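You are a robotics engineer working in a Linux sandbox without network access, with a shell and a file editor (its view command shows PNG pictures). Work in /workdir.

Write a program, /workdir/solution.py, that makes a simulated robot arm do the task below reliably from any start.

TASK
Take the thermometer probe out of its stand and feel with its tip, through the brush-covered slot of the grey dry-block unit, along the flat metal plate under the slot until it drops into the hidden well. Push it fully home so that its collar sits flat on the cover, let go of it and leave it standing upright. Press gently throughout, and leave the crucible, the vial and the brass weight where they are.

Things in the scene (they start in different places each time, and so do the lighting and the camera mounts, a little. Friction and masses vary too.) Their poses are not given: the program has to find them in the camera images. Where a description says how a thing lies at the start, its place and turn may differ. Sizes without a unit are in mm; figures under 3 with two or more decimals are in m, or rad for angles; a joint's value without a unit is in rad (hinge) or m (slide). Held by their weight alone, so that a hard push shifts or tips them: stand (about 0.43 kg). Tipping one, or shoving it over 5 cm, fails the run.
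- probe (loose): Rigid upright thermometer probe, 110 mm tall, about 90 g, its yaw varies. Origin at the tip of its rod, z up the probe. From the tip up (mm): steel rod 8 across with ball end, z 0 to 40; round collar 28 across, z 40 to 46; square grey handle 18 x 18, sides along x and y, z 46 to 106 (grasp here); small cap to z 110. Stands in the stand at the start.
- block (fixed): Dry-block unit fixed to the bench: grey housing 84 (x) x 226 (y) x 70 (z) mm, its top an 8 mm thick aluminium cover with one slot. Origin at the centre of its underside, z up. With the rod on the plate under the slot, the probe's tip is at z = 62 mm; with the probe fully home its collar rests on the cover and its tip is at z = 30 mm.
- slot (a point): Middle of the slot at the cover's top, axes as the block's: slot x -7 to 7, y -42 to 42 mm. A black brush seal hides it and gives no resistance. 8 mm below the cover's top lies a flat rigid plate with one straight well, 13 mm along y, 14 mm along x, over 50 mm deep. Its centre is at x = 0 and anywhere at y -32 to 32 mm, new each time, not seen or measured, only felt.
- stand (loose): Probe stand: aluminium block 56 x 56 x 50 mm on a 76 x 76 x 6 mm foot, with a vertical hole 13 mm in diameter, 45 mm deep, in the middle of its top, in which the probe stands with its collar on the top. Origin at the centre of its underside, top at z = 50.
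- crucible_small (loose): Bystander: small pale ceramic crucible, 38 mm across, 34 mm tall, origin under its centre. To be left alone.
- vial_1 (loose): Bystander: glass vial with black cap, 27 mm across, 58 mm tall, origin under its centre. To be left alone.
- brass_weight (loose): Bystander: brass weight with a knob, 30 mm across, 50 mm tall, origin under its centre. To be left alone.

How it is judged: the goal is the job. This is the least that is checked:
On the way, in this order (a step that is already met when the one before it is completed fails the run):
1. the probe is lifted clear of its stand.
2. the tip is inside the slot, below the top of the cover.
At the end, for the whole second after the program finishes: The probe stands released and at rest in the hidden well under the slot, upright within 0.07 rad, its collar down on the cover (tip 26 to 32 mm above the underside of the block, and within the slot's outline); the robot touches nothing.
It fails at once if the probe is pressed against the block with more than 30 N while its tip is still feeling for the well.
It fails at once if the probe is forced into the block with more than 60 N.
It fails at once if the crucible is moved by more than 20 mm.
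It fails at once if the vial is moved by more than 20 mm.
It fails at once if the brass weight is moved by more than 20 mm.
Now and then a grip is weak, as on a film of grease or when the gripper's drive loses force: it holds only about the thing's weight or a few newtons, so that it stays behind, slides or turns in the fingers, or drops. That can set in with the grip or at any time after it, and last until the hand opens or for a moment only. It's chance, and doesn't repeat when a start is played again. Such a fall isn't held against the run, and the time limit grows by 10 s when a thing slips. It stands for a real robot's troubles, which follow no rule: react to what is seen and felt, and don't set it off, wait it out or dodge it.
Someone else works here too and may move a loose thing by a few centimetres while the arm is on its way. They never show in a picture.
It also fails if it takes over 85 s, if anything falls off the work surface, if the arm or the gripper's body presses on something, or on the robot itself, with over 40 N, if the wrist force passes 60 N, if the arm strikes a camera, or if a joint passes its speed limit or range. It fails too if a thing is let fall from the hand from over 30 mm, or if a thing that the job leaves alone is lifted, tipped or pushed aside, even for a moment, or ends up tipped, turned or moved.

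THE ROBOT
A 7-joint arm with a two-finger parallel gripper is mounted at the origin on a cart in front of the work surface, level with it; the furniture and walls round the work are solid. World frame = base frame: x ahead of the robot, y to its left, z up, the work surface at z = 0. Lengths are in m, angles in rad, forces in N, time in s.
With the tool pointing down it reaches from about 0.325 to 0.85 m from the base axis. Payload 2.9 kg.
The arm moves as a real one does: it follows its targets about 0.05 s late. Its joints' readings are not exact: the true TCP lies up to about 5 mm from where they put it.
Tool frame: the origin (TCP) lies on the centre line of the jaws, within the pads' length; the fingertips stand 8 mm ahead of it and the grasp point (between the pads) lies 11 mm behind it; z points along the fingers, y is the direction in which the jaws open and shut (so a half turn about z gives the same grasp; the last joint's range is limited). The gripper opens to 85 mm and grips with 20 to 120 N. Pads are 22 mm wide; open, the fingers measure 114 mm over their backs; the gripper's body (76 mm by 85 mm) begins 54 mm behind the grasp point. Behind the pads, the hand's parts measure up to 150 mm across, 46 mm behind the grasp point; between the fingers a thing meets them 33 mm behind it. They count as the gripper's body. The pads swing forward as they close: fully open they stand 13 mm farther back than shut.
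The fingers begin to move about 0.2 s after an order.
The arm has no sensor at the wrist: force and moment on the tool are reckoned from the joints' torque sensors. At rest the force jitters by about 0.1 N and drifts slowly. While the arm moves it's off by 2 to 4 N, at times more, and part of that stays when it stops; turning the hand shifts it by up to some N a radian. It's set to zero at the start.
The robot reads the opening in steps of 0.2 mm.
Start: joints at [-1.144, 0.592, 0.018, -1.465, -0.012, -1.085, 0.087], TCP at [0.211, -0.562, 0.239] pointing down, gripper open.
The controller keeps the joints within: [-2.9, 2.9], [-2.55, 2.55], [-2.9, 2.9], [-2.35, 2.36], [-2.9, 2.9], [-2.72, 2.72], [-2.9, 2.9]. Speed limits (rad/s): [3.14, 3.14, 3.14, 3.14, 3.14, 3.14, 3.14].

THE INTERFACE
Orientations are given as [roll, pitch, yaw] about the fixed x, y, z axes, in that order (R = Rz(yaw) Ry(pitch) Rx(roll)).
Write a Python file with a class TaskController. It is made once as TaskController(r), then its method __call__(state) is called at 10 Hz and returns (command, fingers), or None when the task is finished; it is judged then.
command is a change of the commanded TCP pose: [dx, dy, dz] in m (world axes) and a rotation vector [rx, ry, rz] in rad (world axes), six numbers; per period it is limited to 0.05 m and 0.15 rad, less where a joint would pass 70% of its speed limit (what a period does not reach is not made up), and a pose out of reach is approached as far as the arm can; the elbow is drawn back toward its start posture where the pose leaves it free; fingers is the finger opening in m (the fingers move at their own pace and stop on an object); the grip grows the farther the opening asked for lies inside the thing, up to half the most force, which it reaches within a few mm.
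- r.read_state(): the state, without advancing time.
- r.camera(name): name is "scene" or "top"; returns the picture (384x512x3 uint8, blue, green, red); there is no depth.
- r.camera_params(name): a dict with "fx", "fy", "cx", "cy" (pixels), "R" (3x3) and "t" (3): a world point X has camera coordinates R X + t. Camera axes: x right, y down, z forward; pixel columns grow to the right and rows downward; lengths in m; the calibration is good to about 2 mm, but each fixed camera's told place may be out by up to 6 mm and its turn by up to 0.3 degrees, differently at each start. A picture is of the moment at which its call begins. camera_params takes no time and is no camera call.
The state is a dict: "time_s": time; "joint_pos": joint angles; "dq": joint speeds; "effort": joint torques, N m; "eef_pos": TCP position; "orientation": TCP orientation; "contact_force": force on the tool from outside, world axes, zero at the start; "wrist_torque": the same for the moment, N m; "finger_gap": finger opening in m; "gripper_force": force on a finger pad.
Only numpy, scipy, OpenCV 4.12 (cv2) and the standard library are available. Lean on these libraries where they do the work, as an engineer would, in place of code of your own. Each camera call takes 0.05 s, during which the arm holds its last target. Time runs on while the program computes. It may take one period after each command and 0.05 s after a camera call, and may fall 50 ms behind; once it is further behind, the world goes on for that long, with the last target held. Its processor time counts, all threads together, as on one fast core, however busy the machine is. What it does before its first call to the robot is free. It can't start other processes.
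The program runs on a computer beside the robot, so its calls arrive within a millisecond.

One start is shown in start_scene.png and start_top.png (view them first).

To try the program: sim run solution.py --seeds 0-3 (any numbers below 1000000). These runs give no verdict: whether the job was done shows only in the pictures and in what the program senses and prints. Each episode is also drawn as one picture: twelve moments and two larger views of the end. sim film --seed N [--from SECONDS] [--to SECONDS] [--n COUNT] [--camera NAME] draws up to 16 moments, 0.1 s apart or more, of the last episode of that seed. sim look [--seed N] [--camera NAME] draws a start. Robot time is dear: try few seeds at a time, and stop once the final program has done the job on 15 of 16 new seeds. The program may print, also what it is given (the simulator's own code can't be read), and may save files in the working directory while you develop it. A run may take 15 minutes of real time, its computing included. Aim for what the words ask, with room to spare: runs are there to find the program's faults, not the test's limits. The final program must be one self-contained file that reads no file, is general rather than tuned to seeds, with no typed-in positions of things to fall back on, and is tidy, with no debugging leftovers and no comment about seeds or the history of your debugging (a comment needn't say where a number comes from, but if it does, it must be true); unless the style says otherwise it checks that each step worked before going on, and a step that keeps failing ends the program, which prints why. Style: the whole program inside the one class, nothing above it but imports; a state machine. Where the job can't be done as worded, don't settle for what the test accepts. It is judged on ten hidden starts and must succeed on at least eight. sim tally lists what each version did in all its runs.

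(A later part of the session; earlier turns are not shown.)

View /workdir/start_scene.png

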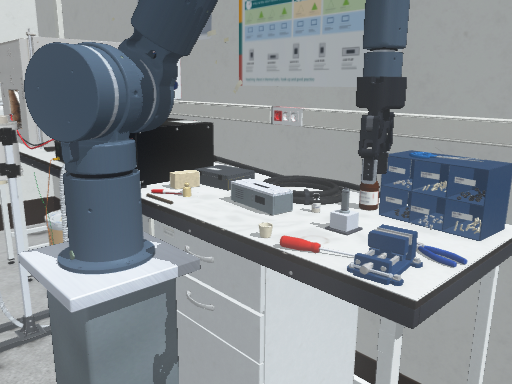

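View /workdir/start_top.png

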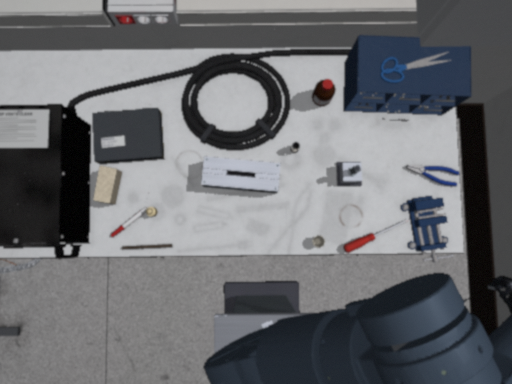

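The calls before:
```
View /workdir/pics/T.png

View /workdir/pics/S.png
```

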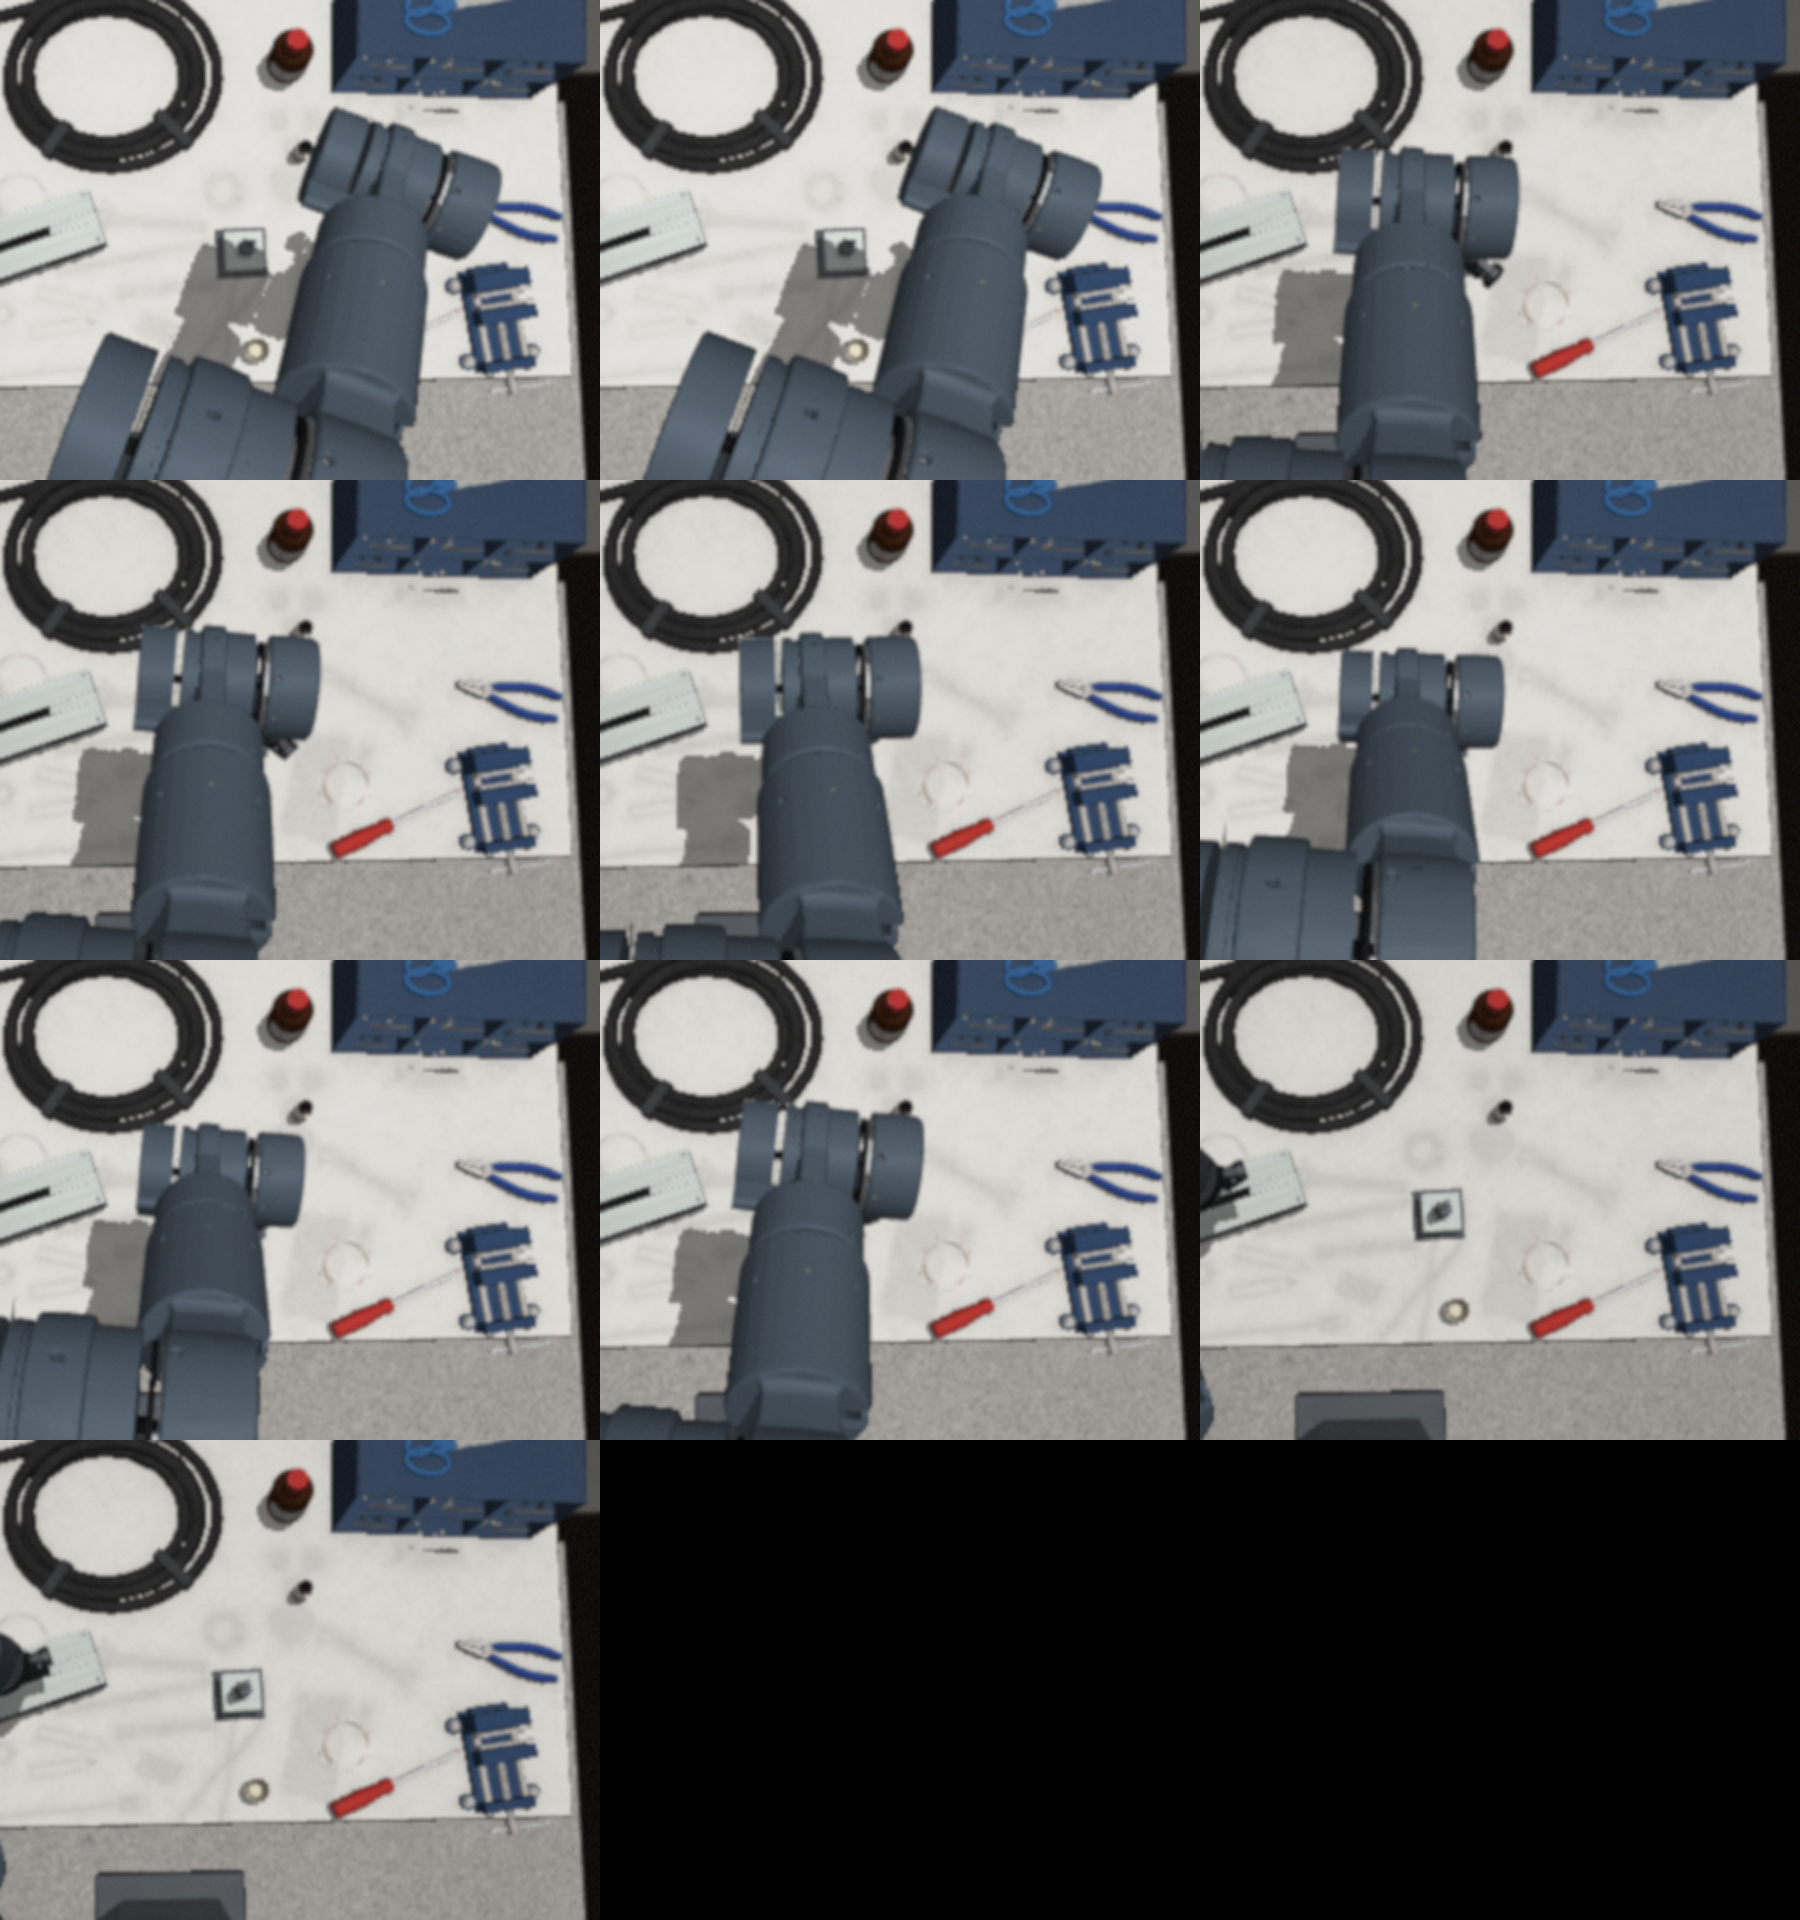

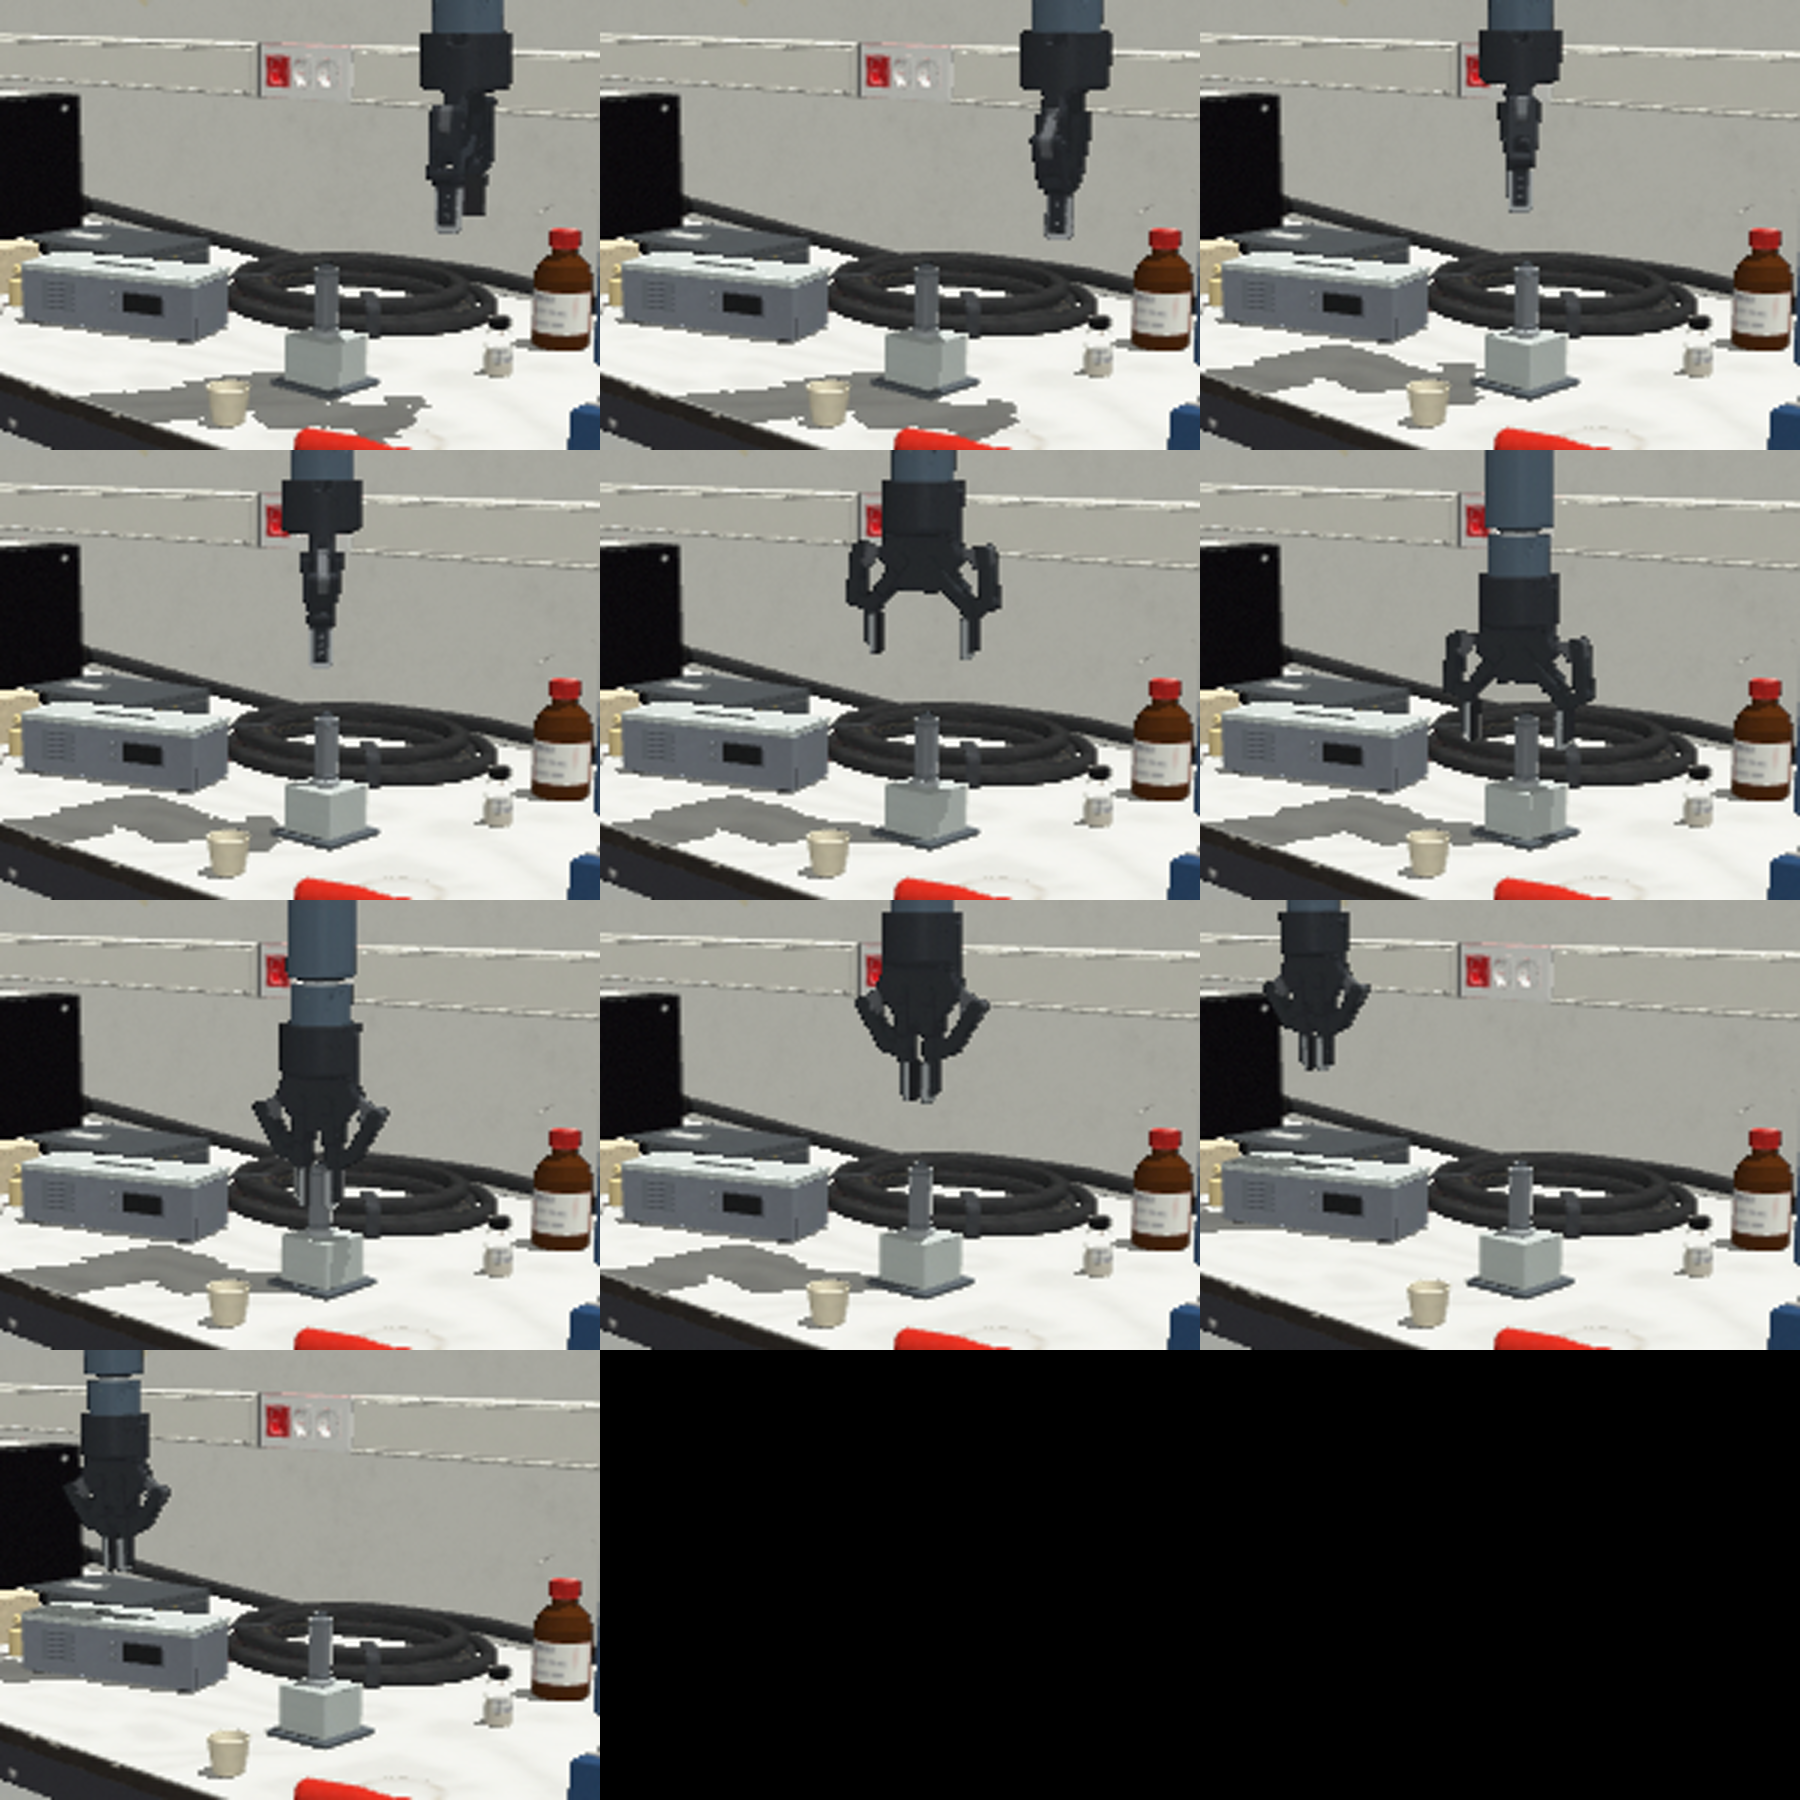

